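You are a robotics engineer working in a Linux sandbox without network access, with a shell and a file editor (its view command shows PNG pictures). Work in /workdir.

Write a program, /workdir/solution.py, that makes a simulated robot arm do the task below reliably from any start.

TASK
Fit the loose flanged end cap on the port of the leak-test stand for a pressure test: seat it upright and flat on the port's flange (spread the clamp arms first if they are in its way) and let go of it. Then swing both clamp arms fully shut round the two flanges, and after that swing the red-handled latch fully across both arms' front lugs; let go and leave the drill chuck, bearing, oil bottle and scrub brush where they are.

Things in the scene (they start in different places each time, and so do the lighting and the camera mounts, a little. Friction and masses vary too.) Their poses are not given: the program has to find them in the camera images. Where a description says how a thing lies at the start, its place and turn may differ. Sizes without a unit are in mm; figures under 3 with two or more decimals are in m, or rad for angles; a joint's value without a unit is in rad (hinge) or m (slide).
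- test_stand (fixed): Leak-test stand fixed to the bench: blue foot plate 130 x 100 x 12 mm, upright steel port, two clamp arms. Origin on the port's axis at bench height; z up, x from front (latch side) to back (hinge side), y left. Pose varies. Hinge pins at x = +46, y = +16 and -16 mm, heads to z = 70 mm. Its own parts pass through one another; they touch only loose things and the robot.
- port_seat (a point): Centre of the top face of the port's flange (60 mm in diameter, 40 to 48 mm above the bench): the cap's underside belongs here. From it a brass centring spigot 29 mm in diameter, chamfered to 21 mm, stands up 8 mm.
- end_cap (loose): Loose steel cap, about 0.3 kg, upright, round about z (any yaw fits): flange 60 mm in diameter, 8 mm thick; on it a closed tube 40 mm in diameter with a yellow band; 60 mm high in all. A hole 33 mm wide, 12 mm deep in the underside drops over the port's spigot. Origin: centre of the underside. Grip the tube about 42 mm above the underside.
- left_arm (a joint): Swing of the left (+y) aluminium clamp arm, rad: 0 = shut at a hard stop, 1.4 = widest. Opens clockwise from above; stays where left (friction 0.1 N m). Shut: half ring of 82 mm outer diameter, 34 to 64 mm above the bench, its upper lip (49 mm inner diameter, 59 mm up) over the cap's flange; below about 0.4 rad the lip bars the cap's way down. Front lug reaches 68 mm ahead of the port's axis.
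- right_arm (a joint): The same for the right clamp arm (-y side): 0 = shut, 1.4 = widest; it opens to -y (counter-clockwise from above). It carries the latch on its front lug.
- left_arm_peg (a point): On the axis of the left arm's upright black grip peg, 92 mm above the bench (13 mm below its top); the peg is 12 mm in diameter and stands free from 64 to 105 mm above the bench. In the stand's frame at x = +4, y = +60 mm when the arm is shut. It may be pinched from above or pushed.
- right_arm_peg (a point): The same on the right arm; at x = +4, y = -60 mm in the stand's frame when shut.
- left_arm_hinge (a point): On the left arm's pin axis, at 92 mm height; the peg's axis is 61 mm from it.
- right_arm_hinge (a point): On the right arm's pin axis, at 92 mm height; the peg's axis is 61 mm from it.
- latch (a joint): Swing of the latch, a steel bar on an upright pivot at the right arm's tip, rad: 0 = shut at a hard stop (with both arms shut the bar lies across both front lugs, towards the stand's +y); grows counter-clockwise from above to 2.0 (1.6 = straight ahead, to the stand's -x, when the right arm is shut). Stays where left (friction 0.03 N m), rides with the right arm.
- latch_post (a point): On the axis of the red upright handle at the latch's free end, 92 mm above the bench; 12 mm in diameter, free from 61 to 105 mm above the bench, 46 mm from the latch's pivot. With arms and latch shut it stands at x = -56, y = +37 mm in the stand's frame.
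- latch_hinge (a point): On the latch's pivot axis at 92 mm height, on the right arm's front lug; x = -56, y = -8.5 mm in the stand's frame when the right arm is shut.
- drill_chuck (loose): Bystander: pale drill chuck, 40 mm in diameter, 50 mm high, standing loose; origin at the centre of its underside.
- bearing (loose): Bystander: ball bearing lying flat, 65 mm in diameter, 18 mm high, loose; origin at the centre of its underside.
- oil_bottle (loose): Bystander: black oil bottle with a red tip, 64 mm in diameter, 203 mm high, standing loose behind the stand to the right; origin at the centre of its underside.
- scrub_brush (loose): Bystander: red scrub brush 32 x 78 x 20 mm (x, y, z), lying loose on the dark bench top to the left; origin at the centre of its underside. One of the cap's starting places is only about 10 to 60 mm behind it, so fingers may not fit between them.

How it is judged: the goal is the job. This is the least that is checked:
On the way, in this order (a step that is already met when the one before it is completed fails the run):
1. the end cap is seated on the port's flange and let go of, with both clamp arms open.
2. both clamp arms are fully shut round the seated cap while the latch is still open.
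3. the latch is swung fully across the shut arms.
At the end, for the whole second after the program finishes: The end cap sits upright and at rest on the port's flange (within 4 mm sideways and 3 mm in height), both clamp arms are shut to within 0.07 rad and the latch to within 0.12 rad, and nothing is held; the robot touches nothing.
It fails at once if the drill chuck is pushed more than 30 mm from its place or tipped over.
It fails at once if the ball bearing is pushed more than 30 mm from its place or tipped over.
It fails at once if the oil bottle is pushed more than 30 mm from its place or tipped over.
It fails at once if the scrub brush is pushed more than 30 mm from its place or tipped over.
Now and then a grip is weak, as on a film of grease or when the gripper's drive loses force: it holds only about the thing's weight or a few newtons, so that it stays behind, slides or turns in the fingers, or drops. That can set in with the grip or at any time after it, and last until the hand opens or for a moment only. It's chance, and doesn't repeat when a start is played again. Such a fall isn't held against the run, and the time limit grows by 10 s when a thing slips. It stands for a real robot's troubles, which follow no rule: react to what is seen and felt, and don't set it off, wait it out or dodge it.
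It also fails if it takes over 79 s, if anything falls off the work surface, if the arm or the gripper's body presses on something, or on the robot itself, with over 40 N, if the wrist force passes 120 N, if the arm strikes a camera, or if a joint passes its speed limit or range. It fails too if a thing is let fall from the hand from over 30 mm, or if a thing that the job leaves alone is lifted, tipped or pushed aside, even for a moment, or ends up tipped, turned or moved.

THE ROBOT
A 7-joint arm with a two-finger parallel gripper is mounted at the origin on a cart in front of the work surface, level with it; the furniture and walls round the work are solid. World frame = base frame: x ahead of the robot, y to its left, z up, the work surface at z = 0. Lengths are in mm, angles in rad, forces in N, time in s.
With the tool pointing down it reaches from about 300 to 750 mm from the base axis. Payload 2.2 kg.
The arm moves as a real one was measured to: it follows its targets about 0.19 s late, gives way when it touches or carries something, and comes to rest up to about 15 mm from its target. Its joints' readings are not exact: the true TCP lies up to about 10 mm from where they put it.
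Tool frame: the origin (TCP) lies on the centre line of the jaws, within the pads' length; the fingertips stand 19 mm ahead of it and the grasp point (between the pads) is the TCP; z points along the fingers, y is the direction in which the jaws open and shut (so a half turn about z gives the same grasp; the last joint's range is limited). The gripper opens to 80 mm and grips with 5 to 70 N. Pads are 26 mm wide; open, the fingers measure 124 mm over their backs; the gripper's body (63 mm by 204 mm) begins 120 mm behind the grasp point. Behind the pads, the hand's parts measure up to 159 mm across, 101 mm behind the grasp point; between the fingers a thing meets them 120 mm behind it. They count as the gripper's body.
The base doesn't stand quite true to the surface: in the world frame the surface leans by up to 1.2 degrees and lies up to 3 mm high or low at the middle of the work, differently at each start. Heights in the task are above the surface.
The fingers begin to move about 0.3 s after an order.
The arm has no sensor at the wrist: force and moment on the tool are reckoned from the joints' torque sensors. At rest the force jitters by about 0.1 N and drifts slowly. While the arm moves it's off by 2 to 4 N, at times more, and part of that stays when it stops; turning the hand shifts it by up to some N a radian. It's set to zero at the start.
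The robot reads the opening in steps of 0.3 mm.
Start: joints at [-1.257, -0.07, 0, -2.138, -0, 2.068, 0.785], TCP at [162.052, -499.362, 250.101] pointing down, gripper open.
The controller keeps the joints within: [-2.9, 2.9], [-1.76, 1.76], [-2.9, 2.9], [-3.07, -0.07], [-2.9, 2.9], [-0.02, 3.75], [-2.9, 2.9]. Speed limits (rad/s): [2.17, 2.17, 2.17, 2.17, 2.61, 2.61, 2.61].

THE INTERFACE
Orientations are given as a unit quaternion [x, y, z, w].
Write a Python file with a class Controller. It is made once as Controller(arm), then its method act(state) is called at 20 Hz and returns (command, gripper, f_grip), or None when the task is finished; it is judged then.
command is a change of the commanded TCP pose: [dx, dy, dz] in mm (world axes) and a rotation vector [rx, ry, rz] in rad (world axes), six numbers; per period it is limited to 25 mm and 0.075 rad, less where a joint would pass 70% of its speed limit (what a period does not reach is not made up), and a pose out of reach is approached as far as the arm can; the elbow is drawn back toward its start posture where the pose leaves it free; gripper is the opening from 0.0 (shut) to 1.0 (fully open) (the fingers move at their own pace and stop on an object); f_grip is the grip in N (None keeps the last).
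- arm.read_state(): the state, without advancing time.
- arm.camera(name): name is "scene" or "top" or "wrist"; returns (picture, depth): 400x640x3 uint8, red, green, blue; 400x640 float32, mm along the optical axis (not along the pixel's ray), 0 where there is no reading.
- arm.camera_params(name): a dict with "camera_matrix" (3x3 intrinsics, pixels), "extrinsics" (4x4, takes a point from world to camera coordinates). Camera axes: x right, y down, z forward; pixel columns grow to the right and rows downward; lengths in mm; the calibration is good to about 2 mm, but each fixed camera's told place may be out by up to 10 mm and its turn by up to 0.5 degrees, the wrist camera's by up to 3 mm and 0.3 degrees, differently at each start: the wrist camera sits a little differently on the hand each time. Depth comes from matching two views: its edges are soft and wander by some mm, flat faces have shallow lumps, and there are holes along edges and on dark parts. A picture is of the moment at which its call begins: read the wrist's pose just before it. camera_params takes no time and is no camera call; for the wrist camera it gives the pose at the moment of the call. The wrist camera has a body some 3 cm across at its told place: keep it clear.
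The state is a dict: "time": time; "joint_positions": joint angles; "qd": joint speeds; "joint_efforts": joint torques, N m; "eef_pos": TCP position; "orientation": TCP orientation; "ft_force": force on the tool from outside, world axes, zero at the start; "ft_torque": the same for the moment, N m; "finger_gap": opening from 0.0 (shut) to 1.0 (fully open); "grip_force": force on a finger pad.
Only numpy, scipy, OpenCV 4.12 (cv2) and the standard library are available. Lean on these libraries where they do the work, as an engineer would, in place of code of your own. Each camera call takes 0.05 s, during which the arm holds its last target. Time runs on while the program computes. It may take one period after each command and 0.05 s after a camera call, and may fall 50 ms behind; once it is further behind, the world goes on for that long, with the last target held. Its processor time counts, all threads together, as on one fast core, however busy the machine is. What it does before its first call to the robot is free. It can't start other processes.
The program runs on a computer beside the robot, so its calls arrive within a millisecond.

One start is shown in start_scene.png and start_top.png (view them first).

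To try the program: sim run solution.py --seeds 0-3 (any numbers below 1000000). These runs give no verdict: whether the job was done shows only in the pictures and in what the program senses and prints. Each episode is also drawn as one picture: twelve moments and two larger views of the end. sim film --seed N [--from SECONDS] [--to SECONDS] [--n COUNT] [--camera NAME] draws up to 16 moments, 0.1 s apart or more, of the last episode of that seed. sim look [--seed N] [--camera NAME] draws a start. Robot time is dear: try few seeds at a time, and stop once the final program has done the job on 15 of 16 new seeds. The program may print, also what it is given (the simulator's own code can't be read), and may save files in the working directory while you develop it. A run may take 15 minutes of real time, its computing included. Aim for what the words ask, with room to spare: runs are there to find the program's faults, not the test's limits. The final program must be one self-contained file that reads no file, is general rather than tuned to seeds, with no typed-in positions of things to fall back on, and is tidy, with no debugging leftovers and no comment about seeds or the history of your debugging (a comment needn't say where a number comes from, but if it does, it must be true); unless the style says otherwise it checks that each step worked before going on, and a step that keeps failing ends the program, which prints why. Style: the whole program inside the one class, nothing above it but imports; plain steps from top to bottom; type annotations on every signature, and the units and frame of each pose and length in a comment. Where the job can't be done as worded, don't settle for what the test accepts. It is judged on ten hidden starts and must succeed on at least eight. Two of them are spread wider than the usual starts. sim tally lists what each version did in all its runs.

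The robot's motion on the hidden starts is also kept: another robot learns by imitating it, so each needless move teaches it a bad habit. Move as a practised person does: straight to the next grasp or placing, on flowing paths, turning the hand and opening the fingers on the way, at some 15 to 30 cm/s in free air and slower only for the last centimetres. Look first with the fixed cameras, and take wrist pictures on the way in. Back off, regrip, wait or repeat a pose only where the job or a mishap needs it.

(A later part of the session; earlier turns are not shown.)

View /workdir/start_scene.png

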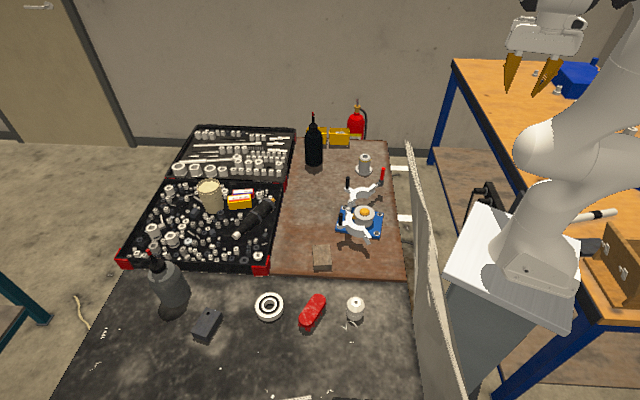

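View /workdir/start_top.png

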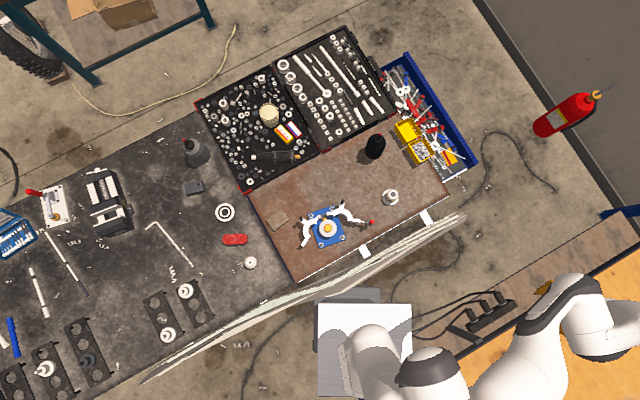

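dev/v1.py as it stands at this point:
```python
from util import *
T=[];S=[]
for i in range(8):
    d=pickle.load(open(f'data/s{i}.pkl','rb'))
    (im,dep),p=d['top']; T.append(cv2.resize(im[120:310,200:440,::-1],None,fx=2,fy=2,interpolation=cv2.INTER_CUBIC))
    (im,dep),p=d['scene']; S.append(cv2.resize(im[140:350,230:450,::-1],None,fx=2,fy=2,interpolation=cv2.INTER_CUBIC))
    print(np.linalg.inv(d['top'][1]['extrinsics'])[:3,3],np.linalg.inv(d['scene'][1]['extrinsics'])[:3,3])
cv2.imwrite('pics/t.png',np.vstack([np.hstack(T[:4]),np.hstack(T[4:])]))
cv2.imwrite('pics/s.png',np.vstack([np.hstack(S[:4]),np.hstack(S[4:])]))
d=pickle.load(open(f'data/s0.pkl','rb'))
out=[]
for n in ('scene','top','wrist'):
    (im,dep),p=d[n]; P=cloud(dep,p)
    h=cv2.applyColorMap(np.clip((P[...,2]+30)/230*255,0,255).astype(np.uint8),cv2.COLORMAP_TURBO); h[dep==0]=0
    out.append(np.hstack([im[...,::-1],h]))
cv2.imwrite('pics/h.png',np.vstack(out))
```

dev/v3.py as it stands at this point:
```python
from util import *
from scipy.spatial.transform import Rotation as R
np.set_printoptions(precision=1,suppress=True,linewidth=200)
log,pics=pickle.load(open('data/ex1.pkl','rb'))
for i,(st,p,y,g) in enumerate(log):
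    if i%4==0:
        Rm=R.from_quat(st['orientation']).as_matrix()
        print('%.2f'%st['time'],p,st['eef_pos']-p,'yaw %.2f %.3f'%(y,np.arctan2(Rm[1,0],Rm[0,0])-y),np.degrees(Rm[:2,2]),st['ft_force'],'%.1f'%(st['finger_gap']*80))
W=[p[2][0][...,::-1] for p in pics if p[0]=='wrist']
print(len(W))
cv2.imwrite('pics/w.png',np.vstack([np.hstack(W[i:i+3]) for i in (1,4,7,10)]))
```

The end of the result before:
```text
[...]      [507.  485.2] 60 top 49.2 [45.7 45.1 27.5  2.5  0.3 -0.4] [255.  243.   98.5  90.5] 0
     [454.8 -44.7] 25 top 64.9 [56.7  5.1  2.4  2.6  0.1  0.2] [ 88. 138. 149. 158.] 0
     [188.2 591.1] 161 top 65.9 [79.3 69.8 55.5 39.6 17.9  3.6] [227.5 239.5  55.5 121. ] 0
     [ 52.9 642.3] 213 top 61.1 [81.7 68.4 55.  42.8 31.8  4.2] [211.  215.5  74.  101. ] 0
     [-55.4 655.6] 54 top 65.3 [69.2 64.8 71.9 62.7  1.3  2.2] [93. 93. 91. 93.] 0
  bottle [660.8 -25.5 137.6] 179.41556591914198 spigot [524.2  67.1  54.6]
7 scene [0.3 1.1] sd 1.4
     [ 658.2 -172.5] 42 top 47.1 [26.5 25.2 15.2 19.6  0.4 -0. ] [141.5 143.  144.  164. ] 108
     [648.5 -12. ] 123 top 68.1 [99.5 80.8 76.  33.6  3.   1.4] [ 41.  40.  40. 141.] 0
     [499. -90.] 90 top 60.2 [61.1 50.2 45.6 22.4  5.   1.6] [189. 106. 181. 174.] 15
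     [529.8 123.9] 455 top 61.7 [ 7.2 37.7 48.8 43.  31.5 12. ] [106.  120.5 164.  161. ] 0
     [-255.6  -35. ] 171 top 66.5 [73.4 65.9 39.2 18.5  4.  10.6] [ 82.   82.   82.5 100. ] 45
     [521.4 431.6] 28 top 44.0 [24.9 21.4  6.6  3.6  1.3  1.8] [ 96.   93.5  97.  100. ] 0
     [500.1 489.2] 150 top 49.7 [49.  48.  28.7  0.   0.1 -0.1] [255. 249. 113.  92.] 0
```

```bash
cd /workdir; cat > solution.py <<'E'
from collections import deque
from types import SimpleNamespace
from typing import Any, Callable, Generator, Optional

import cv2
import numpy as np
from scipy import ndimage
from scipy.optimize import least_squares
from scipy.spatial import ConvexHull, cKDTree
from scipy.spatial.transform import Rotation


class Controller:
    """Seats the end cap, then pushes both clamp arms and the latch shut with the side of the shut fingers.

    Units: mm, rad, N, s. Points are in the world frame unless a comment names another frame.
    A "spot" is a point in plan view, written as the complex number x + iy (mm).
    A "height" is measured above the bench (mm), a "z" in the world frame (mm).
    A "pose" is [x, y, z, yaw, lean_x, lean_y]: the TCP (world, mm), the heading of the tool's x axis
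    with the fingers down (world, rad), and a horizontal rotation vector that leans the hand (world, rad).
    The steps are generators: each yield lets one control period pass.
    """

    Step = Generator[None, None, Any]

    # The stand: spots in the stand's frame (mm), for the left arm, shut; the right arm is its mirror image.
    HINGE, PEG = 46 + 16j, 4 + 60j
    LATCH_HINGE, LATCH_POST = -56 - 8.5j, -56 + 37j
    PLATE_CENTRE = 10 + 0j
    SEAT_HEIGHT, ARM_HEIGHT, PEG_HEIGHT, PEG_RADIUS = 48.0, 64.0, 105.0, 6.0  # mm
    IN_THE_WAY, SPREAD = 0.62, 0.95  # rad: an arm opened less than the first is spread to the second
    ARM_SHUT, LATCH_SHUT = 0.04, 0.08  # rad: the most that still counts as shut

    # The cap: mm, from the centre of its underside.
    CAP_HEIGHT, GRIP_HEIGHT, TUBE_RADIUS, FLANGE_RADIUS, FLANGE_THICKNESS = 60.0, 42.0, 20.0, 30.0, 8.0

    # The hand: mm, tool frame.
    FINGERTIP, FINGER_SIDE = 19.0, 11.3  # z of the tips, x of the fingers' flat sides
    FULL_GAP, CAP_GAP = 80.0, 64.0  # openings: widest, and round the cap's tube
    PUSH_HEIGHT, HOP_HEIGHT = 97.0, 143.0  # heights of the TCP: pushing a peg, passing over the pegs
    GRIP_FORCE = 45.0  # N

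    PERIOD, LAG = 0.05, 0.24  # s: control period, time by which the TCP trails a moving target
    FAST, BRISK, SLOW, CREEP = 280.0, 150.0, 75.0, 30.0  # mm/s
    TURN_RATE = 1.1  # rad/s
    TRIES = 4

    def __init__(self, arm: Any) -> None:
        cv2.setNumThreads(1)
        self.arm = arm
        self.state = arm.read_state()
        self.opening = self.FULL_GAP  # mm, as ordered

        # Motion: planned poses, one per period, pass through a smoothing window on their way to the arm.
        self.sent_position = np.array(self.state["eef_pos"], float)  # commanded TCP, world, mm
        self.sent_rotation = Rotation.from_quat(self.state["orientation"])  # commanded tool axes, world
        heading = self.sent_rotation.apply([1, 0, 0])
        pose = np.r_[self.sent_position, np.arctan2(heading[1], heading[0]), 0, 0]
        self.plan: list[np.ndarray] = []
        self.window = deque([pose] * 9, maxlen=9)
        self.history = deque([np.r_[self.state["time"], pose]], maxlen=12)  # rows of [time, smoothed pose]
        self.trim = np.zeros(6)  # added to the target to cancel the arm's sag: world, mm and rad
        self.trimming = True
        self.forces = deque([np.zeros(3)] * 3, maxlen=3)  # latest tool forces, world, N

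        # What has been seen.
        self.camera_error = np.zeros(3)  # of wrist camera points, tool frame, mm
        self.bench = np.zeros(3)  # z = bench . [x, y, 1], world, mm
        self.clutter = np.zeros((0, 3))  # rows of [x, y, height] of all but stand and cap, world, mm
        self.port, self.stand_yaw = 0j, 0.0  # the stand's origin (spot, world) and heading (world, rad)
        self.angles = {"left": 0.0, "right": 0.0, "latch": 0.0}  # rad
        self.cap = np.zeros(3)  # centre of the cap's underside, world, mm
        self.cap_axis = np.array([0.0, 0.0, 1.0])  # world
        self.held = np.zeros(3)  # centre of the held cap's underside, tool frame, mm
        self.job = self.do_job()

    def act(self, state: dict) -> Optional[tuple[np.ndarray, float, float]]:
        self.state = state
        self.forces.append(np.array(state["ft_force"]))
        try:
            next(self.job)
        except StopIteration:
            return None
        except RuntimeError as reason:
            print(f"Giving up: {reason}")
            return None
        return self.servo(), self.opening / self.FULL_GAP, self.GRIP_FORCE

    # ------------------------------------------------------------------ the job

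    def do_job(self) -> Step:
        self.survey()
        yield from self.fit_cap()
        yield from self.shut_arms()
        yield from self.shut_latch()
        print("Done: cap seated, arms and latch shut.")

    def fit_cap(self) -> Step:
        for _ in range(self.TRIES + 1):
            yield from self.spread_arms()
            if (yield from self.pick_cap()) and (yield from self.carry_cap()) and (yield from self.seat_cap()):
                return
            if (yield from self.find_cap_again()):
                return
        raise RuntimeError("the cap could not be seated")

    def spread_arms(self) -> Step:
        for side in ("left", "right"):
            for attempt in range(self.TRIES + 1):
                if self.angles[side] >= self.IN_THE_WAY:
                    break
                if attempt == self.TRIES:
                    raise RuntimeError(f"the {side} arm would not open")
                yield from self.go_behind(side, self.SPREAD)
                yield from self.push(side, self.SPREAD)
                self.look_at_stand(self.view("wrist"))

    def pick_cap(self) -> Step:
        """Goes to the cap, correcting by wrist pictures on the way in, and grips its tube."""
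        grasp = self.choose_grasp()
        self.opening = self.CAP_GAP
        back = -self.rotation(grasp).apply([0, 0, 1, ])  # along the fingers towards the wrist, world
        self.travel(grasp + np.r_[115 * back, 0, 0, 0], margin=25)
        self.add(grasp + np.r_[35 * back, 0, 0, 0], self.BRISK * 0.8)
        self.add(grasp, self.SLOW)
        seen = False
        for distance in (190, 120, 75):  # mm left to go at each picture
            yield from self.until(lambda: self.distance_to_go() < distance)
            found = self.measure_cap(self.view("wrist"), self.cap, self.cap_axis)
            if found is not None:
                seen = True
                self.shift(found[0] + self.GRIP_HEIGHT * found[1] - self.goal()[:3])
                self.cap, self.cap_axis = found
            yield
        if not seen:
            print("The cap is not where it was expected.")
            self.halt()
            return False
        yield from self.until(lambda: self.distance_to_go() < 10)
        self.opening = 0.0
        yield from self.until(lambda: self.state["grip_force"] > 0.5 * self.GRIP_FORCE or self.gap() < 30, 1.5)
        self.held = np.array([0.0, 0.0, self.GRIP_HEIGHT])
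        return self.holding()

    def carry_cap(self) -> Step:
        """Lifts the cap and brings it over the port, watching both the port and the cap in the fingers."""
        picked = self.goal()
        over = self.seat_pose() + [0, 0, 38, 0, 0, 0]
        self.add(picked + [0, 0, 60, 0, 0, 0], self.BRISK)
        self.travel(over, margin=25, carrying=True)
        self.add(self.seat_pose() + [0, 0, 14, 0, 0, 0], self.SLOW * 0.8)
        yield from self.until(lambda: self.state["eef_pos"][2] > picked[2] + 25 or not self.holding())
        self.look_at_held_cap(self.view("wrist"))
        for distance in (190, 130, 70):  # mm left to go at each picture
            yield
            yield from self.until(lambda: self.distance_to_go() < distance or not self.holding())
            if not self.holding():
                print("The cap slipped out of the fingers.")
                self.halt()
                return False
            before = self.seat_pose()
            view = self.view("wrist")
            self.look_at_held_cap(view)
            self.look_at_stand(view)
            self.shift((self.seat_pose() - before)[:3])
        return True

    def seat_cap(self) -> Step:
        """Lowers the cap over the spigot until it rests, lets go, and checks it while rising."""
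        yield from self.until(lambda: not self.plan)
        seat = self.seat_pose()
        self.add(seat - [0, 0, 6, 0, 0, 0], self.CREEP * 1.3)
        yield from self.until(lambda: self.state["eef_pos"][2] < seat[2] + 18 or not self.holding(), 2.0)
        free = self.force()
        yield from self.until(lambda: self.force()[2] - free[2] > 6 or self.arrived() or not self.holding())
        self.halt()
        self.opening = self.CAP_GAP - 6
        yield from self.until(lambda: self.gap() > 2 * self.TUBE_RADIUS + 2, 1.0)
        self.add(self.at_height(self.goal(), self.HOP_HEIGHT), self.BRISK)
        yield from self.until(lambda: not self.plan)
        view = self.view("wrist")
        self.look_at_stand(view)
        return self.cap_is_seated(view)

    def find_cap_again(self) -> Step:
        raise RuntimeError("cap lost")
        yield

    def shut_arms(self) -> Step:
        """Pushes the arms shut; checks them on the way to the latch."""
        for _ in range(self.TRIES):
            for side in ("left", "right"):
                if self.angles[side] > self.ARM_SHUT:
                    yield from self.go_behind(side, 0.0)
                    yield from self.push(side, 0.0)
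            yield from self.go_behind("latch", 0.0)
            if max(self.angles["left"], self.angles["right"]) <= self.ARM_SHUT:
                return
            print("A clamp arm is not yet shut.")
            self.halt()
            self.add(self.at_height(self.goal(), self.HOP_HEIGHT), self.BRISK)
        raise RuntimeError("the clamp arms would not shut")

    def shut_latch(self) -> Step:
        for _ in range(self.TRIES):
            yield from self.push("latch", 0.0)
            yield from self.until(self.arrived)
            view = self.view("wrist")
            self.look_at_stand(view)
            if self.angles["latch"] <= self.LATCH_SHUT:
                if not self.cap_is_seated(view) or max(self.angles["left"], self.angles["right"]) > self.ARM_SHUT:
                    raise RuntimeError("the latch is shut, but the cap or an arm is out of place")
                return
            print("The latch is not yet shut.")
            yield from self.go_behind("latch", 0.0)
        raise RuntimeError("the latch would not shut")

    def go_behind(self, lever: str, angle: float) -> Step:
        """Starts the shut fingers down behind a lever's peg, ready to push it to the angle (rad)."""
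        self.opening = 0.0
        start = self.push_path(lever, angle)[0]
        self.travel(self.at_height(start, self.HOP_HEIGHT), margin=8)
        self.add(start, self.SLOW)
        for distance in (150, 60):  # mm left to go at each picture
            yield from self.until(lambda: self.distance_to_go() < distance)
            self.look_at_stand(self.view("wrist"))
            self.shift((self.push_path(lever, angle)[0] - self.goal())[:3])
            yield

    def push(self, lever: str, angle: float) -> Step:
        """Pushes a lever round to the angle (rad), onto its stop if that is 0, and lifts the fingers away."""
        path = self.push_path(lever, angle)
        ahead = np.r_[path[-1, :2] - self.xy(self.peg(lever, angle)), 0, 0, 0, 0]
        ahead /= -np.linalg.norm(ahead)  # from the fingers towards the peg, world
        self.add(path, self.SLOW * 1.4)
        if angle == 0:
            self.add(path[-1] + 9 * ahead, self.CREEP)
            yield from self.until(lambda: (path[-1, :3] - self.state["eef_pos"]) @ ahead[:3] < 10
                                  and self.distance_to_go() < 30 or self.arrived())
            free = self.force()
            self.trimming = False
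            yield from self.until(lambda: (free - self.force()) @ ahead[:3] > 8 or self.arrived())
            self.halt()
        self.angles[lever] = angle
        self.add(self.at_height(path[-1] - 5 * ahead, self.PUSH_HEIGHT + 4), self.SLOW)
        self.add(self.at_height(path[-1] - 8 * ahead, self.HOP_HEIGHT), self.BRISK)
        yield from self.until(lambda: len(self.plan) < 2)
        self.trimming = True

    # ------------------------------------------------------------------ choosing poses and paths

    def choose_grasp(self) -> np.ndarray:
        """The grasp pose that keeps the hand clear of the cap's neighbours with the least turning."""
        centre = self.cap + self.GRIP_HEIGHT * self.cap_axis
        easy = (np.arctan2(centre[1], centre[0]) + self.stand_yaw) / 2
        poses = [np.r_[centre, easy + turn, 0, 0] for turn in np.linspace(-1.6, 1.6, 17)]
        things = np.vstack([self.clutter, self.stand_points()])
        return max(poses, key=lambda pose: min(self.clearance(pose, self.CAP_GAP, things), 20) - 5 * abs(pose[3] - easy))

    def seat_pose(self) -> np.ndarray:
        """The pose at which the held cap rests on the port."""
        pose = self.at_height(np.r_[self.xy(self.port), 0, self.stand_yaw, 0, 0], self.SEAT_HEIGHT)
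        pose[:3] -= self.rotation(pose).apply(self.held)
        return pose

    def push_path(self, lever: str, angle: float) -> np.ndarray:
        """Poses that push a lever to the angle (rad) with a flat side of the fingers, from a little behind its peg."""
        now = self.angles[lever]
        angles = np.linspace(now, angle, 16)
        pegs = np.array([self.peg(lever, a) for a in angles])
        way = 1.0 if angle > 0 else -1.0
        tangents = np.unwrap(np.angle([self.peg(lever, a + 0.01 * way) for a in angles] - pegs))
        slack = np.clip((tangents[-1] - tangents[0]) / 2, -0.35, 0.35)  # rad of turning saved at either end
        half_turns = np.pi * np.round((np.angle(self.port) - tangents.mean()) / np.pi)
        backs = np.r_[self.PEG_RADIUS + self.FINGER_SIDE + 10, np.full(15, self.PEG_RADIUS + self.FINGER_SIDE)]
        best, best_score = None, -np.inf
        for skew in (slack, 0.0, -0.35, 0.35, -0.7, 0.7):  # rad between the face and the peg's way, at the start
            faces = np.linspace(tangents[0] + skew, tangents[-1] - slack, 16)
            spots = pegs - backs * np.exp(1j * faces)
            path = np.array([self.at_height(np.r_[self.xy(s), 0, f + half_turns, 0, 0], self.PUSH_HEIGHT)
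                             for s, f in zip(spots, faces)])
            room = min(self.clearance(pose, 0.0, self.clutter) for pose in path[:7:3])
            if room - 3 * abs(skew - slack) > best_score:
                best, best_score = path, room - 3 * abs(skew - slack)
            if room > 10:
                break
        return best

    def travel(self, goal: np.ndarray, margin: float, carrying: bool = False) -> None:
        """Plans the direct way to a pose, arched over whatever comes within the margin (mm) of the hand."""
        start = self.goal()
        share = np.linspace(0, 1, 25)
        path = start + share[:, None] * (goal - start)
        radii = np.hypot(path[:, 0], path[:, 1])
        outward = path[radii.argmin(), :2] / radii.min()
        bulge = max(0.0, min(380.0, radii[0], radii[-1]) - radii.min())  # mm, keeps away from the robot's base
        path[:, :2] += np.outer(4 * share * (1 - share), bulge * outward)

        things = np.vstack([self.clutter, self.stand_points()])
        things = things[cKDTree(path[:, :2]).query(things[:, :2], distance_upper_bound=140)[0] < np.inf]
        boxes = self.hand_boxes(2 * self.TUBE_RADIUS if carrying else self.opening)
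        if carrying:
            boxes = np.vstack([boxes, [0, 0, self.FLANGE_RADIUS, self.FLANGE_RADIUS, -self.held[2]]])
        for pose in path:
            local = (self.spots(things) - self.spots(pose)) * np.exp(-1j * pose[3])
            near = ((abs(local.real - boxes[:, :1]) < boxes[:, 2:3] + margin)
                    & (abs(-local.imag - boxes[:, 1:2]) < boxes[:, 3:4] + margin))
            needed = np.max(things[:, 2] - boxes[:, 4:], where=near, initial=0) + 15
            pose[2] = max(pose[2], self.bench_z(pose) + needed)
        outline = np.vstack([np.c_[share, path[:, 2]], [[0, -1e3], [1, -1e3]]])
        ridge = np.sort([i for i in ConvexHull(outline).vertices if i < len(path)])
        path[:, 2] = np.interp(share, share[ridge], path[ridge, 2])
        self.add(path[0], self.BRISK)
        self.add(path, min(self.FAST, self.BRISK + 0.4 * np.linalg.norm((goal - start)[:2])))
        self.add(goal, self.BRISK * 0.8)

    def hand_boxes(self, gap: float) -> np.ndarray:
        """The hand at an opening (mm) as rows [x, y, half x, half y, start behind the TCP]: tool frame, mm."""
        fingers = [[0, 0, 13, gap / 2 + thickness, behind]
                   for behind, thickness in ((-self.FINGERTIP, 9), (-5, 16), (10, 24), (30, 32), (55, 40))]
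        return np.array(fingers + [[0, 0, 32, 102, 120], [82, 24, 20, 20, 145]])

    def clearance(self, pose: np.ndarray, gap: float, things: np.ndarray) -> float:
        """Room (mm) between the hand at a pose and opening (mm) and things given as rows [x, y, height]."""
        things = things[abs(self.spots(things) - self.spots(pose)) < 200]
        local = self.rotation(pose).inv().apply(things + [0, 0, self.bench_z(pose)] - pose[:3])
        boxes = self.hand_boxes(gap)
        apart = np.maximum.reduce([abs(local[:, 0] - boxes[:, :1]) - boxes[:, 2:3],
                                   abs(local[:, 1] - boxes[:, 1:2]) - boxes[:, 3:4], local[:, 2] + boxes[:, 4:]])
        return float(apart.min(initial=100))

    # ------------------------------------------------------------------ the stand's and the cap's shapes

    def on_arm(self, side: str, spot: Any, angle: float) -> Any:
        """Where spots of the shut left arm (stand frame) lie on that side's arm at an angle (rad): world."""
        swung = self.HINGE + (spot - self.HINGE) * np.exp(-1j * angle)
        return self.port + (swung if side == "left" else np.conj(swung)) * np.exp(1j * self.stand_yaw)

    def peg(self, lever: str, angle: float) -> complex:
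        """The spot (world) of a lever's peg when the lever stands at an angle (rad)."""
        if lever != "latch":
            return self.on_arm(lever, self.PEG, angle)
        post = self.LATCH_HINGE + (self.LATCH_POST - self.LATCH_HINGE) * np.exp(1j * angle)
        return self.on_arm("right", np.conj(post), self.angles["right"])

    def stand_points(self) -> np.ndarray:
        """The stand as it is now, as rows [x, y, height]: world, mm."""
        ring = np.exp(2j * np.pi * np.arange(12) / 12)
        spine = np.r_[33 * ring[1:6], self.HINGE, 4 + 47j, self.PEG, -35 + 8j, -50 + 8j, -64 + 8j]
        parts = [(self.on_arm(side, spine, self.angles[side]), self.ARM_HEIGHT + 2) for side in ("left", "right")]
        parts += [(self.peg(lever, angle) + self.PEG_RADIUS * ring, self.PEG_HEIGHT)
                  for lever, angle in self.angles.items()]
        hinge = self.on_arm("right", np.conj(self.LATCH_HINGE), self.angles["right"])
        parts += [(np.linspace(hinge, self.peg("latch", self.angles["latch"]), 5), self.ARM_HEIGHT),
                  (self.port + np.r_[0, 12 * ring, 25 * ring], self.SEAT_HEIGHT + 8)]
        return np.vstack([np.c_[spots.real, spots.imag, np.full(len(spots), height)] for spots, height in parts])

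    @staticmethod
    def off_box(spots: np.ndarray, centre: complex, half_x: float, half_y: float) -> np.ndarray:
        """How far spots lie outside a rectangle (mm, any one frame; negative inside)."""
        return np.maximum(abs(spots.real - centre.real) - half_x, abs(spots.imag - centre.imag) - half_y)

    def off_arm(self, spots: np.ndarray, side: str, angle: Any) -> np.ndarray:
        """How far (mm) spots in the stand's frame lie outside the outline of an arm at an angle (rad)."""
        shut = self.HINGE + ((spots if side == "left" else spots.conj()) - self.HINGE) * np.exp(1j * angle)
        ring = np.maximum(abs(abs(shut) - 32.75) - 8.25, np.maximum(3 - shut.imag, 0.45 * shut.real - 0.89 * shut.imag))
        lug = self.off_box(shut, -50 + 8.5j, 18, 5.5)
        stalk = self.off_box(shut, 4 + 50j, 8, 18)
        link = self.off_box(shut, 39 + 17j, 13, 7)
        return np.minimum(np.minimum(ring, lug), np.minimum(stalk, link))

    def off_cap(self, points: np.ndarray, base: np.ndarray, axis: np.ndarray) -> tuple[np.ndarray, np.ndarray]:
        """Distances (mm) of points from the surface of a cap at base (world) along axis, and from that axis."""
        along = (points - base) @ axis
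        radial = np.linalg.norm(points - base - np.outer(along, axis), axis=1)
        tube = np.maximum(radial - self.TUBE_RADIUS, abs(along - self.CAP_HEIGHT / 2) - self.CAP_HEIGHT / 2)
        flange = np.maximum(radial - self.FLANGE_RADIUS,
                            abs(along - self.FLANGE_THICKNESS / 2) - self.FLANGE_THICKNESS / 2)
        return np.minimum(tube, flange), radial

    # ------------------------------------------------------------------ seeing

    def survey(self) -> None:
        """First look: bench, stand, cap and clutter from above, and the wrist camera's seat from the fingers."""
        self.calibrate_wrist_camera()
        view = self.view("top")
        self.find_stand(view)
        radii = abs(view.spots)
        things = (view.heights > 8) & (view.heights < 230) & (radii > 200) & (radii < 900)
        self.find_cap(view)
        things &= cKDTree(self.stand_points()[:, :2]).query(view.points[:, :2], distance_upper_bound=24)[0] > 24
        things &= abs(view.spots - self.spots(self.cap)) > self.FLANGE_RADIUS + 6
        clutter = np.c_[view.points[things, :2], view.heights[things]]
        clutter[clutter[:, 2] > 165, 2] += 25  # thin tips, like the bottle's, are lost in the depth picture
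        clutter = clutter[np.argsort(-clutter[:, 2])]
        self.clutter = clutter[np.unique(np.round(self.spots(clutter) / 7), return_index=True)[1]]

    def view(self, camera: str) -> SimpleNamespace:
        """Takes a picture and returns its points (world, mm) with their spots, heights, colours and areas (mm^2)."""
        self.state = self.arm.read_state()
        points, hsv, footprints, smooth = self.cloud(camera)
        tcp, tool = np.array(self.state["eef_pos"]), Rotation.from_quat(self.state["orientation"]).as_matrix()
        if camera == "wrist":
            local = (points - tcp) @ tool - self.camera_error
            fingers = (abs(local[:, 0]) < 18) & (abs(local[:, 1]) > self.gap() / 2 - 2) & (local[:, 2] < 25)
            keep = smooth & ~fingers & (local[:, 2] > -40)
            points, hsv, footprints = local[keep] @ tool.T + tcp, hsv[keep], footprints[keep]
        bench = self.fit_bench(points)
        if camera == "wrist" or not self.bench.any():
            self.bench = bench
        heights = points[:, 2] - points[:, :2] @ bench[:2] - bench[2]
        points[:, 2] = self.bench_z(points) + heights
        return SimpleNamespace(points=points, spots=self.spots(points), heights=heights, hsv=hsv,
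                               areas=footprints ** 2, tcp=tcp, tool=tool, blur=1.5 if camera == "wrist" else 4.0)

    def cloud(self, camera: str) -> tuple[np.ndarray, ...]:
        """A picture's points (world, mm), colours (HSV), sample spacings (mm), and which lie off depth edges."""
        params = self.arm.camera_params(camera)
        picture, depth = self.arm.camera(camera)
        matrix, to_world = np.array(params["camera_matrix"]), np.linalg.inv(params["extrinsics"])
        square = np.ones((3, 3), np.uint8)
        spread = cv2.dilate(depth, square) - cv2.erode(np.where(depth > 0, depth, np.float32(1e4)), square)
        stride = 2 if camera == "wrist" else 1
        rows, columns = (stride * index for index in np.nonzero(depth[::stride, ::stride]))
        distance = depth[rows, columns].astype(float)
        local = np.c_[(columns - matrix[0, 2]) / matrix[0, 0], (rows - matrix[1, 2]) / matrix[1, 1], np.ones(len(rows))]
        points = (local * distance[:, None]) @ to_world[:3, :3].T + to_world[:3, 3]
        pixel = distance / matrix[0, 0]
        hsv = cv2.cvtColor(picture, cv2.COLOR_RGB2HSV)[rows, columns]
        return points, hsv, stride * pixel, spread[rows, columns] < 8 * pixel

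    def calibrate_wrist_camera(self) -> None:
        """Finds the wrist camera's sideways error from where it shows the fingers' flat sides and inner edges."""
        points, _, _, smooth = self.cloud("wrist")
        local = Rotation.from_quat(self.state["orientation"]).inv().apply(points[smooth] - self.state["eef_pos"])
        fingers = local[(local[:, 2] > -40) & (local[:, 2] < 5) & (abs(local[:, 0]) < 25)]
        left, right = fingers[fingers[:, 1] > 0, 1], fingers[fingers[:, 1] < 0, 1]
        if min(len(left), len(right)) > 100:
            self.camera_error[:2] = (np.percentile(fingers[:, 0], 80) - self.FINGER_SIDE,
                                     (np.percentile(left, 3) + np.percentile(right, 97)) / 2)

    def fit_bench(self, points: np.ndarray) -> np.ndarray:
        """The bench's plane in points (world, mm), as coefficients of z over [x, y, 1]."""
        radii = np.hypot(points[:, 0], points[:, 1])
        near = points[(abs(points[:, 2] - self.bench_z(points)) < 28) & (radii > 280) & (radii < 780)][::7]
        if len(near) < 150:
            return self.bench
        terms = np.c_[near[:, :2], np.ones(len(near))]
        plane = self.bench + [0, 0, np.percentile(near[:, 2] - terms @ self.bench, 35)]
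        for tolerance in (9, 5, 3, 2.5):
            flat = abs(terms @ plane - near[:, 2]) < tolerance
            plane = np.linalg.lstsq(terms[flat], near[flat, 2], rcond=None)[0]
        return plane

    @staticmethod
    def clusters(spots: np.ndarray, cell: float) -> np.ndarray:
        """Labels spots so that those in touching cells of that size (mm) share a label."""
        cells = np.c_[spots.real - spots.real.min(), spots.imag - spots.imag.min()] // cell
        index = tuple(cells.astype(int).T)
        grid = np.zeros(cells.max(axis=0).astype(int) + 1, bool)
        grid[index] = True
        return ndimage.label(grid, np.ones((3, 3)))[0][index]

    @staticmethod
    def plate_points(view: SimpleNamespace) -> np.ndarray:
        """Which of a view's points are blue and at the height of the stand's foot plate."""
        hue, saturation = view.hsv[:, 0], view.hsv[:, 1]
        return (hue > 95) & (hue < 122) & (saturation > 100) & (abs(view.heights - 12) < 2 * view.blur)

    def find_stand(self, view: SimpleNamespace) -> None:
        """Finds the stand anywhere within reach by its blue plate; the arms tell its front from its back."""
        blue = view.spots[self.plate_points(view) & (abs(view.spots) > 280) & (abs(view.spots) < 780)]
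        if len(blue) < 50:
            raise RuntimeError("the stand's blue plate is not in sight")
        labels = self.clusters(blue, 20)
        blue = blue[labels == np.bincount(labels).argmax()]
        centre, _, degrees = cv2.minAreaRect(np.c_[blue.real, blue.imag].astype(np.float32))
        upper = view.spots[(abs(view.heights - 58) < 16) & (abs(view.spots - complex(*centre)) < 140)]
        options = []
        for yaw in np.radians(degrees) + np.pi / 2 * np.arange(4):
            port = complex(*centre) - self.PLATE_CENTRE * np.exp(1j * yaw)
            local = (upper - port) * np.exp(-1j * yaw)
            score = sum(self.scan_arm(local, side)[1] for side in ("left", "right"))
            options.append((score + np.sum(abs(local) < self.FLANGE_RADIUS), port, np.angle(np.exp(1j * yaw))))
        _, self.port, self.stand_yaw = max(options, key=lambda option: option[0])
        if not self.look_at_stand(view):
            raise RuntimeError("the stand's port and arms could not be made out")

    def scan_arm(self, spots: np.ndarray, side: str) -> tuple[float, int]:
        """The angle (rad) at which an arm covers most of the spots (stand frame), and how many that is."""
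        angles = np.linspace(0, 1.4, 29)
        counts = np.sum(self.off_arm(spots[abs(spots) > self.FLANGE_RADIUS + 2], side, angles[:, None]) < 1.5, axis=1)
        return angles[counts.argmax()], counts.max()

    def look_at_stand(self, view: SimpleNamespace) -> bool:
        """Refits the stand's place, its arms and its latch to a view; what is out of sight stays as it was."""
        near = abs(view.spots - self.port) < 150
        plate = view.spots[near & self.plate_points(view)]
        level = near & (view.heights > self.SEAT_HEIGHT - 2 * view.blur) & (view.heights < self.ARM_HEIGHT + 9)
        stride = level.sum() // 700 + 1
        upper, area = view.spots[level][::stride], stride * view.areas[level].mean() if level.any() else 0.0
        plate = plate[::len(plate) // 300 + 1]
        if len(upper) * area < 1500 or len(plate) < 40:
            return False

        def in_stand(spots: np.ndarray, fit: np.ndarray) -> np.ndarray:
            return (spots - complex(fit[0], fit[1])) * np.exp(-1j * fit[2])

        def outside(fit: np.ndarray) -> np.ndarray:
            local = in_stand(upper, fit)
            arms = np.minimum(self.off_arm(local, "left", fit[3]), self.off_arm(local, "right", fit[4]))
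            return np.r_[np.minimum(arms, abs(local) - self.FLANGE_RADIUS),
                         self.off_box(in_stand(plate, fit), self.PLATE_CENTRE, 65, 50)]

        fit = np.r_[self.xy(self.port), self.stand_yaw, self.angles["left"], self.angles["right"]]
        scale = np.array([1, 1, 0.02, 0.02, 0.02])  # mm, mm, rad, rad, rad
        for softness in (6.0, 1.5):  # mm
            for index, side in ((3, "left"), (4, "right")):
                angle, count = self.scan_arm(in_stand(upper, fit), side)
                if count * area > 450:
                    fit[index] = angle
            start = fit.copy()
            fit = least_squares(lambda f: np.r_[np.maximum(outside(f) + 1.2, 0), 0.15 * (f - start) / scale], start,
                                x_scale=scale, loss="cauchy", f_scale=softness, max_nfev=10, xtol=1e-5, ftol=1e-3).x
        inside = outside(fit) < view.blur
        if inside[len(upper):].mean() < 0.9 or inside[:len(upper)].sum() * area < 1400:
            return False

        moved = np.r_[fit[:2] - self.xy(self.port), 0]  # the first look's map shares the stand's error
        self.clutter, self.cap = self.clutter + moved, self.cap + moved
        self.port, self.stand_yaw = complex(fit[0], fit[1]), fit[2]
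        local = in_stand(upper, fit)
        for index, side in ((3, "left"), (4, "right")):
            far = (abs(local - self.HINGE.real) > 55) & (abs(local) > self.FLANGE_RADIUS + 2)
            if np.sum(far & (self.off_arm(local, side, fit[index]) < 1)) * area > 200:
                self.angles[side] = fit[index]
        self.look_at_latch(view)
        return True

    def look_at_latch(self, view: SimpleNamespace) -> None:
        """Updates the latch's angle if its red handle is in a view."""
        hinge = self.on_arm("right", np.conj(self.LATCH_HINGE), self.angles["right"])
        hue, saturation = view.hsv[:, 0], view.hsv[:, 1]
        red = ((hue < 7) | (hue > 172)) & (saturation > 140) & (abs(abs(view.spots - hinge) - 46) < 12 + 3 * view.blur)
        red &= (view.heights > self.PEG_HEIGHT - (4 if view.blur < 2 else 60)) & (view.heights < self.PEG_HEIGHT + 8)
        if view.areas[red].sum() > 35:
            half_open = self.peg("latch", 1.0) - hinge
            self.angles["latch"] = 1.0 + np.angle((view.spots[red].mean() - hinge) / half_open)

    def find_cap(self, view: SimpleNamespace) -> None:
        """Finds the upright cap anywhere within reach by matching its profile to a height map."""
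        cell, reach = 3.0, 840.0  # mm
        size = int(2 * reach / cell)
        keep = (abs(view.points[:, :2]).max(axis=1) < reach - cell) & (view.heights > -15)
        index = tuple(((view.points[keep, :2] + reach) / cell).astype(int).T)
        heights, known = np.zeros((2, size, size), np.float32)
        np.maximum.at(heights, index, np.minimum(view.heights[keep], 90))
        known[index] = 1
        heights = cv2.blur(heights, (2, 2)) / np.maximum(cv2.blur(known, (2, 2)), 1e-3)
        known = cv2.dilate(known, np.ones((2, 2)))
        radii = cell * np.hypot(*np.mgrid[-14:15, -14:15])
        misfit = np.zeros_like(heights)
        for inner, outer, height in ((0, 14, self.CAP_HEIGHT), (25, 29, self.FLANGE_THICKNESS - 1), (34, 42, 0)):
            band = ((radii >= inner) & (radii <= outer)).astype(np.float32)
            wrong = cv2.filter2D(known * np.minimum(abs(heights - height), 12), -1, band)
            misfit += (wrong + 12) / (cv2.filter2D(known, -1, band) + 1)
        spots = (np.add.outer(np.arange(size), 1j * np.arange(size))) * cell - reach * (1 + 1j)
        misfit[(abs(spots) < 280) | (abs(spots) > 780) | (abs(spots - self.port) < 60)] = np.inf
        if misfit.min() > 18:
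            raise RuntimeError("the cap is not in sight")
        spot = spots.flat[misfit.argmin()]
        self.cap = np.r_[self.xy(spot), self.bench_z(self.xy(spot))]
        self.misfit, self.mspots = misfit, spots

    def measure_cap(self, view: SimpleNamespace, base: np.ndarray, axis: np.ndarray,
                    reach: float = 25.0) -> Optional[tuple[np.ndarray, np.ndarray]]:
        """Fits the cap to a view within reach (mm) of a guess; returns its base (world, mm) and axis, if seen."""
        near = np.flatnonzero((abs(view.spots - self.spots(base)) < 70 + reach) & (view.heights > 2 * view.blur + 1))
        near = near[self.off_cap(view.points[near], base, axis)[0] < reach]
        stride = len(near) // 500 + 1
        points, areas = view.points[near[::stride]], stride * view.areas[near[::stride]]
        if areas.sum() < 700:
            return None
        middle = self.CAP_HEIGHT / 2

        def placed(fit: np.ndarray) -> tuple[np.ndarray, np.ndarray]:
            direction = fit[3:] / np.linalg.norm(fit[3:])
            return fit[:3] - middle * direction, direction

        start = fit = np.r_[base + middle * axis, 40 * axis]
        for softness, stiffness in ((8.0, 8.0), (1.2, 0.3)):  # mm; how firmly the guessed axis is kept
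            fit = least_squares(lambda f: np.r_[self.off_cap(points, *placed(f))[0],
                                                np.repeat(stiffness * (f - start)[3:] / 4, 16)], fit,
                                loss="cauchy", f_scale=softness, max_nfev=12, ftol=1e-3).x
        off, radial = self.off_cap(points, *placed(fit))
        on = abs(off) < view.blur
        flange = radial > self.TUBE_RADIUS + 3
        if areas[on & ~flange].sum() < 600 or areas[on & flange].sum() < 100 or on.sum() < 0.6 * np.sum(off < 6):
            return None
        return placed(fit)

    def look_at_held_cap(self, view: SimpleNamespace) -> None:
        found = self.measure_cap(view, view.tcp + view.tool @ self.held, -view.tool[:, 2], reach=15)
        if found is not None:
            self.held = (found[0] - view.tcp) @ view.tool

    def cap_is_seated(self, view: SimpleNamespace) -> bool:
        seat = self.at_height(np.r_[self.xy(self.port), 0], self.SEAT_HEIGHT)
        found = self.measure_cap(view, seat, np.array([0.0, 0.0, 1.0]), reach=10)
        if found is None:
            return False
        off = found[0] - seat
        return np.hypot(off[0], off[1]) < 4.5 and abs(off[2]) < 2.5 and found[1][2] > np.cos(0.08)

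    # ------------------------------------------------------------------ moving

    def add(self, poses: np.ndarray, speed: float) -> None:
        """Appends straight legs through one or more poses to the plan, at a speed (mm/s)."""
        path = np.vstack([self.goal(), poses])
        legs = np.diff(path, axis=0)
        times = np.r_[0, np.cumsum(np.maximum(np.linalg.norm(legs[:, :3], axis=1) / speed,
                                              np.linalg.norm(legs[:, 3:], axis=1) / self.TURN_RATE))]
        if times[-1] > 1e-6:
            ticks = np.linspace(0, times[-1], max(1, round(times[-1] / self.PERIOD)) + 1)[1:]
            self.plan += list(np.array([np.interp(ticks, times, column) for column in path.T]).T)

    def shift(self, offset: np.ndarray) -> None:
        """Moves the rest of the plan by an offset (world, mm)."""
        self.plan = [pose + np.r_[offset, 0, 0, 0] for pose in self.plan or [self.goal()]]

    def halt(self) -> None:
        """Drops the plan and keeps the target where it is now."""
        self.plan = []
        self.window.extend([self.history[-1][1:]] * len(self.window))

    def until(self, done: Callable[[], bool], patience: float = 3.0) -> Step:
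        """Follows the plan until done() holds, or for patience (s) beyond the plan's end."""
        deadline = self.state["time"] + len(self.plan) * self.PERIOD + patience
        while not done() and self.state["time"] < deadline:
            yield

    def servo(self) -> np.ndarray:
        """This period's command: the next smoothed pose, trimmed by the error that the arm has shown so far."""
        state = self.arm.read_state()
        periods = int(np.clip(round((state["time"] - self.history[-1][0]) / self.PERIOD), 1, 2))
        for _ in range(periods):
            self.window.append(self.plan.pop(0) if self.plan else self.window[-1])
        target = np.average(self.window, axis=0, weights=np.hanning(len(self.window) + 2)[1:-1])
        self.history.append(np.r_[state["time"], target])
        if self.trimming:
            history = np.array(self.history)
            due = np.array([np.interp(state["time"] - self.LAG, history[:, 0], column) for column in history.T[1:]])
            twist = (self.rotation(due) * Rotation.from_quat(state["orientation"]).inv()).as_rotvec()
            error = np.r_[2.5 * np.clip(due[:3] - state["eef_pos"], -8, 8), 1.2 * twist]
            limits = np.repeat([20.0, 0.05], 3)
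            self.trim = np.clip(self.trim + periods * self.PERIOD * error, -limits, limits)
        move = target[:3] + self.trim[:3] - self.sent_position
        turn = (Rotation.from_rotvec(self.trim[3:]) * self.rotation(target) * self.sent_rotation.inv()).as_rotvec()
        move /= max(1.0, np.linalg.norm(move) / 22)
        turn /= max(1.0, np.linalg.norm(turn) / 0.07)
        self.sent_position = self.sent_position + move
        self.sent_rotation = Rotation.from_rotvec(turn) * self.sent_rotation
        return np.r_[move, turn]

    # ------------------------------------------------------------------ small helpers

    def goal(self) -> np.ndarray:
        """The pose at which the plan ends."""
        return (self.plan[-1] if self.plan else self.window[-1]).copy()

    def distance_to_go(self) -> float:
        """From the TCP to the plan's end, mm."""
        return float(np.linalg.norm(self.goal()[:3] - self.state["eef_pos"]))

    def arrived(self) -> bool:
        """Whether the plan has run out and the arm has had the time to follow it."""
        return not self.plan and np.allclose(self.history[-min(6, len(self.history))][1:4], self.goal()[:3], atol=0.3)

    def gap(self) -> float:
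        """Between the pads, mm."""
        return self.state["finger_gap"] * self.FULL_GAP

    def holding(self) -> bool:
        return abs(self.gap() - 2 * self.TUBE_RADIUS) < 7

    def force(self) -> np.ndarray:
        """On the tool, lightly smoothed: world, N."""
        return np.mean(self.forces, axis=0)

    def bench_z(self, points: np.ndarray) -> Any:
        """The bench's z (world, mm) under points or poses."""
        return points[..., :2] @ self.bench[:2] + self.bench[2]

    def at_height(self, pose: np.ndarray, height: float) -> np.ndarray:
        """A pose or point (world) moved up or down to a height (mm) above the bench."""
        return np.r_[pose[:2], self.bench_z(pose) + height, pose[3:]]

    @staticmethod
    def rotation(pose: np.ndarray) -> Rotation:
        """The tool's axes in the world at a pose."""
        return Rotation.from_rotvec([pose[4], pose[5], 0]) * Rotation.from_euler("xz", [np.pi, pose[3]])

    @staticmethod
    def spots(points: np.ndarray) -> Any:
        return points[..., 0] + 1j * points[..., 1]

    @staticmethod
    def xy(spot: complex) -> np.ndarray:
        return np.array([spot.real, spot.imag])
E
cat > dev/off.py <<'E'
import sys,time,pickle,numpy as np,cv2,glob
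sys.path.insert(0,'.')
from solution import Controller
np.set_printoptions(precision=2,suppress=True,linewidth=200)
class Fake:
    def __init__(s,d): s.d=d
    def read_state(s): return s.d['st']
    def camera(s,n): return s.d[n][0]
    def camera_params(s,n): return s.d[n][1]
def ang(c): return {k:round(float(v),3) for k,v in c.angles.items()}
if __name__=='__main__':
  for i in range(8):
    f=Fake(pickle.load(open(f'data/s{i}.pkl','rb')));c=Controller(f);t=time.process_time();c.survey();t=time.process_time()-t
    m=c.misfit.copy();b=m.min();m[abs(c.mspots-c.spots(c.cap))<40]=99
    print(i,'%.2fs'%t,np.round(c.port,1),round(c.stand_yaw,3),ang(c),c.cap,'misfit %.1f next %.1f'%(b,m.min()),c.camera_error,len(c.clutter),c.choose_grasp()[3].round(2))
  log,pics=pickle.load(open('data/ex1.pkl','rb'))
  f=Fake(pickle.load(open(f'data/s0.pkl','rb')));c=Controller(f);c.survey()
  import copy
  p0=(c.port,c.stand_yaw,dict(c.angles),c.cap.copy())
  for n,st,im,p in pics:
    if n!='wrist': continue
    f.d={'st':st,'wrist':(im,p)}
    for off in (0,15+12j,-20j):
        c.port,c.stand_yaw,c.angles=p0[0]+off,p0[1],dict(p0[2])
        t0=time.process_time();v=c.view('wrist');t1=time.process_time();ok=c.look_at_stand(v);t2=time.process_time()
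        g=p0[3]+[off.real,off.imag,0];g[2]=c.bench_z(g)
        r=c.measure_cap(v,g,c.cap_axis);t3=time.process_time()
        print(st['eef_pos'].round(),'%.3f %.3f %.3f'%(t1-t0,t2-t1,t3-t2),ok,np.round(c.port,1),round(c.stand_yaw,3),ang(c),round(c.bench_z(c.xy(c.port)),1),r)
E
OPENBLAS_NUM_THREADS=1 python3 dev/off.py
```

```text
0 0.18s (547.8+36.1j) -0.34 {'left': 0.974, 'right': 1.094, 'latch': 1.412} [471.   360.     6.95] misfit 8.6 next 17.3 [-1.07  1.77  0.  ] 5469 0.16
1 0.17s (546.3+92.2j) 0.308 {'left': 0.551, 'right': 0.917, 'latch': 1.685} [411.  213.   -3.3] misfit 7.1 next 17.2 [-0.72 -1.29  0.  ] 5493 0.39
2 0.17s (507.1+180.8j) -0.294 {'left': 0.767, 'right': 1.026, 'latch': 1.232} [492.   474.    15.18] misfit 12.0 next 17.1 [-1.92  1.14  0.  ] 5353 0.24
3 0.18s (480.2+97.6j) 0.07 {'left': 0.382, 'right': 0.901, 'latch': 1.391} [ 525.   -132.      2.29] misfit 9.2 next 17.8 [0.7  0.94 0.  ] 5489 -0.69
4 0.17s (538.1+70.2j) -0.297 {'left': 0.821, 'right': 0.907, 'latch': 1.633} [342.   411.    -4.66] misfit 7.9 next 17.6 [0.82 0.79 0.  ] 5508 1.29
5 0.16s (502.2+40.7j) -0.167 {'left': 0.334, 'right': 0.915, 'latch': 1.466} [366.   456.    -0.39] misfit 8.4 next 17.0 [2.53 1.41 0.  ] 5468 -0.84
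6 0.18s (522.3+93j) -0.061 {'left': 1.13, 'right': 0.95, 'latch': 1.614} [420.   450.     5.42] misfit 8.9 next 16.5 [0.42 1.83 0.  ] 5547 0.38
7 0.18s (525.7+70.1j) -0.197 {'left': 0.542, 'right': 1.061, 'latch': 1.133} [516.   -96.    -0.84] misfit 9.4 next 17.1 [ 0.12 -0.14  0.  ] 5457 -0.39
[ 352. -228.  239.] 0.010 0.000 0.000 False (547.8+36.1j) -0.34 {'left': 0.974, 'right': 1.094, 'latch': 1.412} 2.6 None
[ 352. -228.  239.] 0.009 0.000 0.000 False (562.8+48.1j) -0.34 {'left': 0.974, 'right': 1.094, 'latch': 1.412} 2.9 None
[ 352. -228.  239.] 0.009 0.000 0.000 False (547.8+16.1j) -0.34 {'left': 0.974, 'right': 1.094, 'latch': 1.412} 2.7 None
[ 394. -156.  236.] 0.009 0.015 0.000 True (550.2+23j) -0.36 {'left': 0.974, 'right': 1.082, 'latch': 1.442} 4.2 None
[ 394. -156.  236.] 0.010 0.016 0.000 True (550.4+23j) -0.358 {'left': 0.974, 'right': 1.078, 'latch': 1.448} 4.2 None
[ 394. -156.  236.] 0.009 0.011 0.000 True (550.2+23.1j) -0.361 {'left': 0.974, 'right': 1.084, 'latch': 1.441} 4.2 None
[432. -93. 235.] 0.009 0.015 0.000 True (550.7+24.6j) -0.37 {'left': 0.936, 'right': 1.074, 'latch': 1.491} 5.3 None
[432. -93. 235.] 0.009 0.018 0.000 True (550.4+24.9j) -0.367 {'left': 0.974, 'right': 1.087, 'latch': 1.449} 5.3 None
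[432. -93. 235.] 0.010 0.012 0.000 True (550.3+24.9j) -0.369 {'left': 0.974, 'right': 1.09, 'latch': 1.445} 5.3 None
[468. -37. 233.] 0.009 0.012 0.000 True (550.1+26.7j) -0.37 {'left': 0.949, 'right': 1.101, 'latch': 1.403} 5.8 None
[468. -37. 233.] 0.009 0.015 0.000 True (550.1+26.8j) -0.368 {'left': 0.95, 'right': 1.088, 'latch': 1.442} 5.8 None
[468. -37. 233.] 0.009 0.013 0.000 True (550.1+26.7j) -0.37 {'left': 0.949, 'right': 1.101, 'latch': 1.403} 5.8 None
[495.   1. 231.] 0.011 0.012 0.000 True (550.7+28.1j) -0.383 {'left': 0.934, 'right': 1.076, 'latch': 1.513} 6.0 None
[495.   1. 231.] 0.010 0.020 0.000 True (550.9+28.1j) -0.381 {'left': 0.933, 'right': 1.075, 'latch': 1.507} 6.1 None
[495.   1. 231.] 0.010 0.012 0.000 True (550.7+28.1j) -0.382 {'left': 0.935, 'right': 1.076, 'latch': 1.512} 6.1 None
[524.  35. 228.] 0.011 0.012 0.000 True (550.5+29.3j) -0.371 {'left': 0.94, 'right': 1.093, 'latch': 1.417} 6.2 None
[524.  35. 228.] 0.010 0.016 0.000 True (550.8+29.2j) -0.368 {'left': 0.945, 'right': 1.084, 'latch': 1.433} 6.2 None
[524.  35. 228.] 0.010 0.013 0.000 True (550.5+29.3j) -0.371 {'left': 0.945, 'right': 1.093, 'latch': 1.418} 6.2 None
[527.  35. 149.] 0.010 0.011 0.000 True (550.5+31.1j) -0.381 {'left': 0.93, 'right': 1.098, 'latch': 1.412} 6.1 None
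[527.  35. 149.] 0.010 0.012 0.000 True (551+31j) -0.38 {'left': 0.927, 'right': 1.09, 'latch': 1.412} 6.1 None
[527.  35. 149.] 0.010 0.014 0.000 True (550.6+31.1j) -0.381 {'left': 0.929, 'right': 1.097, 'latch': 1.412} 6.1 None
[527.  34. 149.] 0.010 0.014 0.000 True (550.7+30.9j) -0.372 {'left': 0.934, 'right': 1.086, 'latch': 1.441} 6.1 None
[527.  34. 149.] 0.010 0.015 0.000 True (551+30.9j) -0.37 {'left': 0.934, 'right': 1.081, 'latch': 1.448} 6.1 None
[527.  34. 149.] 0.010 0.015 0.000 True (550.7+30.9j) -0.372 {'left': 0.935, 'right': 1.086, 'latch': 1.441} 6.1 None
[528.  36. 149.] 0.010 0.015 0.000 True (550.3+29.7j) -0.357 {'left': 0.936, 'right': 1.069, 'latch': 1.412} 6.1 None
[528.  36. 149.] 0.010 0.016 0.000 True (550.4+29.5j) -0.355 {'left': 0.939, 'right': 1.067, 'latch': 1.412} 6.1 None
[528.  36. 149.] 0.010 0.013 0.000 True (550.4+29.6j) -0.357 {'left': 0.936, 'right': 1.089, 'latch': 1.412} 6.1 None
[528.  33. 149.] 0.010 0.014 0.000 True (551.9+31.1j) -0.381 {'left': 0.925, 'right': 1.085, 'latch': 1.475} 6.2 None
[528.  33. 149.] 0.009 0.015 0.000 True (551.6+31j) -0.372 {'left': 0.941, 'right': 1.077, 'latch': 1.473} 6.2 None
[528.  33. 149.] 0.011 0.014 0.000 True (551.8+31.4j) -0.386 {'left': 0.922, 'right': 1.093, 'latch': 1.47} 6.2 None
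[523. 135. 149.] 0.010 0.012 0.006 True (549+33.3j) -0.366 {'left': 0.935, 'right': 1.081, 'latch': 1.412} 6.7 (array([474.84, 356.3 ,   7.57]), array([-0.01, -0.  ,  1.  ]))
[523. 135. 149.] 0.012 0.014 0.007 True (549.1+33.3j) -0.362 {'left': 0.943, 'right': 1.075, 'latch': 1.412} 6.7 (array([474.73, 356.2 ,   7.56]), array([-0.01, -0.  ,  1.  ]))
[523. 135. 149.] 0.011 0.014 0.007 True (548.9+33.3j) -0.366 {'left': 0.936, 'right': 1.081, 'latch': 1.412} 6.7 (array([474.73, 356.2 ,   7.56]), array([-0.01, -0.  ,  1.  ]))
[458. 353. 168.] 0.011 0.000 0.009 False (547.8+36.1j) -0.34 {'left': 0.974, 'right': 1.094, 'latch': 1.412} 7.0 (array([469.99, 357.17,  10.08]), array([-0.02, -0.01,  1.  ]))
[458. 353. 168.] 0.011 0.000 0.010 False (562.8+48.1j) -0.34 {'left': 0.974, 'right': 1.094, 'latch': 1.412} 7.4 (array([469.99, 357.17,  10.08]), array([-0.02, -0.  ,  1.  ]))
[458. 353. 168.] 0.011 0.000 0.008 False (547.8+16.1j) -0.34 {'left': 0.974, 'right': 1.094, 'latch': 1.412} 6.8 (array([469.99, 357.17,  10.08]), array([-0.02, -0.01,  1.  ]))
[458. 352. 109.] 0.011 0.000 0.011 False (547.8+36.1j) -0.34 {'left': 0.974, 'right': 1.094, 'latch': 1.412} 6.8 (array([469.64, 356.54,   9.95]), array([-0.02, -0.02,  1.  ]))
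[458. 352. 109.] 0.012 0.000 0.012 False (562.8+48.1j) -0.34 {'left': 0.974, 'right': 1.094, 'latch': 1.412} 7.2 (array([469.63, 356.63,   9.95]), array([-0.02, -0.02,  1.  ]))
[458. 352. 109.] 0.011 0.000 0.010 False (547.8+16.1j) -0.34 {'left': 0.974, 'right': 1.094, 'latch': 1.412} 6.5 (array([469.64, 356.54,   9.95]), array([-0.02, -0.02,  1.  ]))
[403. 446. 296.] 0.010 0.000 0.007 False (547.8+36.1j) -0.34 {'left': 0.974, 'right': 1.094, 'latch': 1.412} 7.1 (array([473.72, 359.83,  11.16]), array([-0.01, -0.  ,  1.  ]))
[403. 446. 296.] 0.009 0.000 0.007 False (562.8+48.1j) -0.34 {'left': 0.974, 'right': 1.094, 'latch': 1.412} 7.6 (array([474.26, 359.29,  11.12]), array([ 0.  , -0.01,  1.  ]))
[403. 446. 296.] 0.010 0.000 0.007 False (547.8+16.1j) -0.34 {'left': 0.974, 'right': 1.094, 'latch': 1.412} 6.7 (array([473.66, 359.97,  11.17]), array([-0.01, -0.  ,  1.  ]))
[401. 448. 296.] 0.011 0.015 0.012 True (542.9+33.5j) -0.382 {'left': 0.923, 'right': 1.094, 'latch': 1.412} 7.9 (array([470.73, 353.44,  11.21]), array([-0.02, -0.  ,  1.  ]))
[401. 448. 296.] 0.011 0.014 0.009 True (542.8+33.6j) -0.381 {'left': 0.925, 'right': 1.094, 'latch': 1.412} 7.8 (array([472.22, 353.21,  11.26]), array([-0.01, -0.  ,  1.  ]))
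[401. 448. 296.] 0.010 0.018 0.011 True (542.8+33.6j) -0.381 {'left': 0.924, 'right': 1.094, 'latch': 1.412} 7.8 (array([470.67, 353.47,  11.21]), array([-0.02, -0.01,  1.  ]))
```

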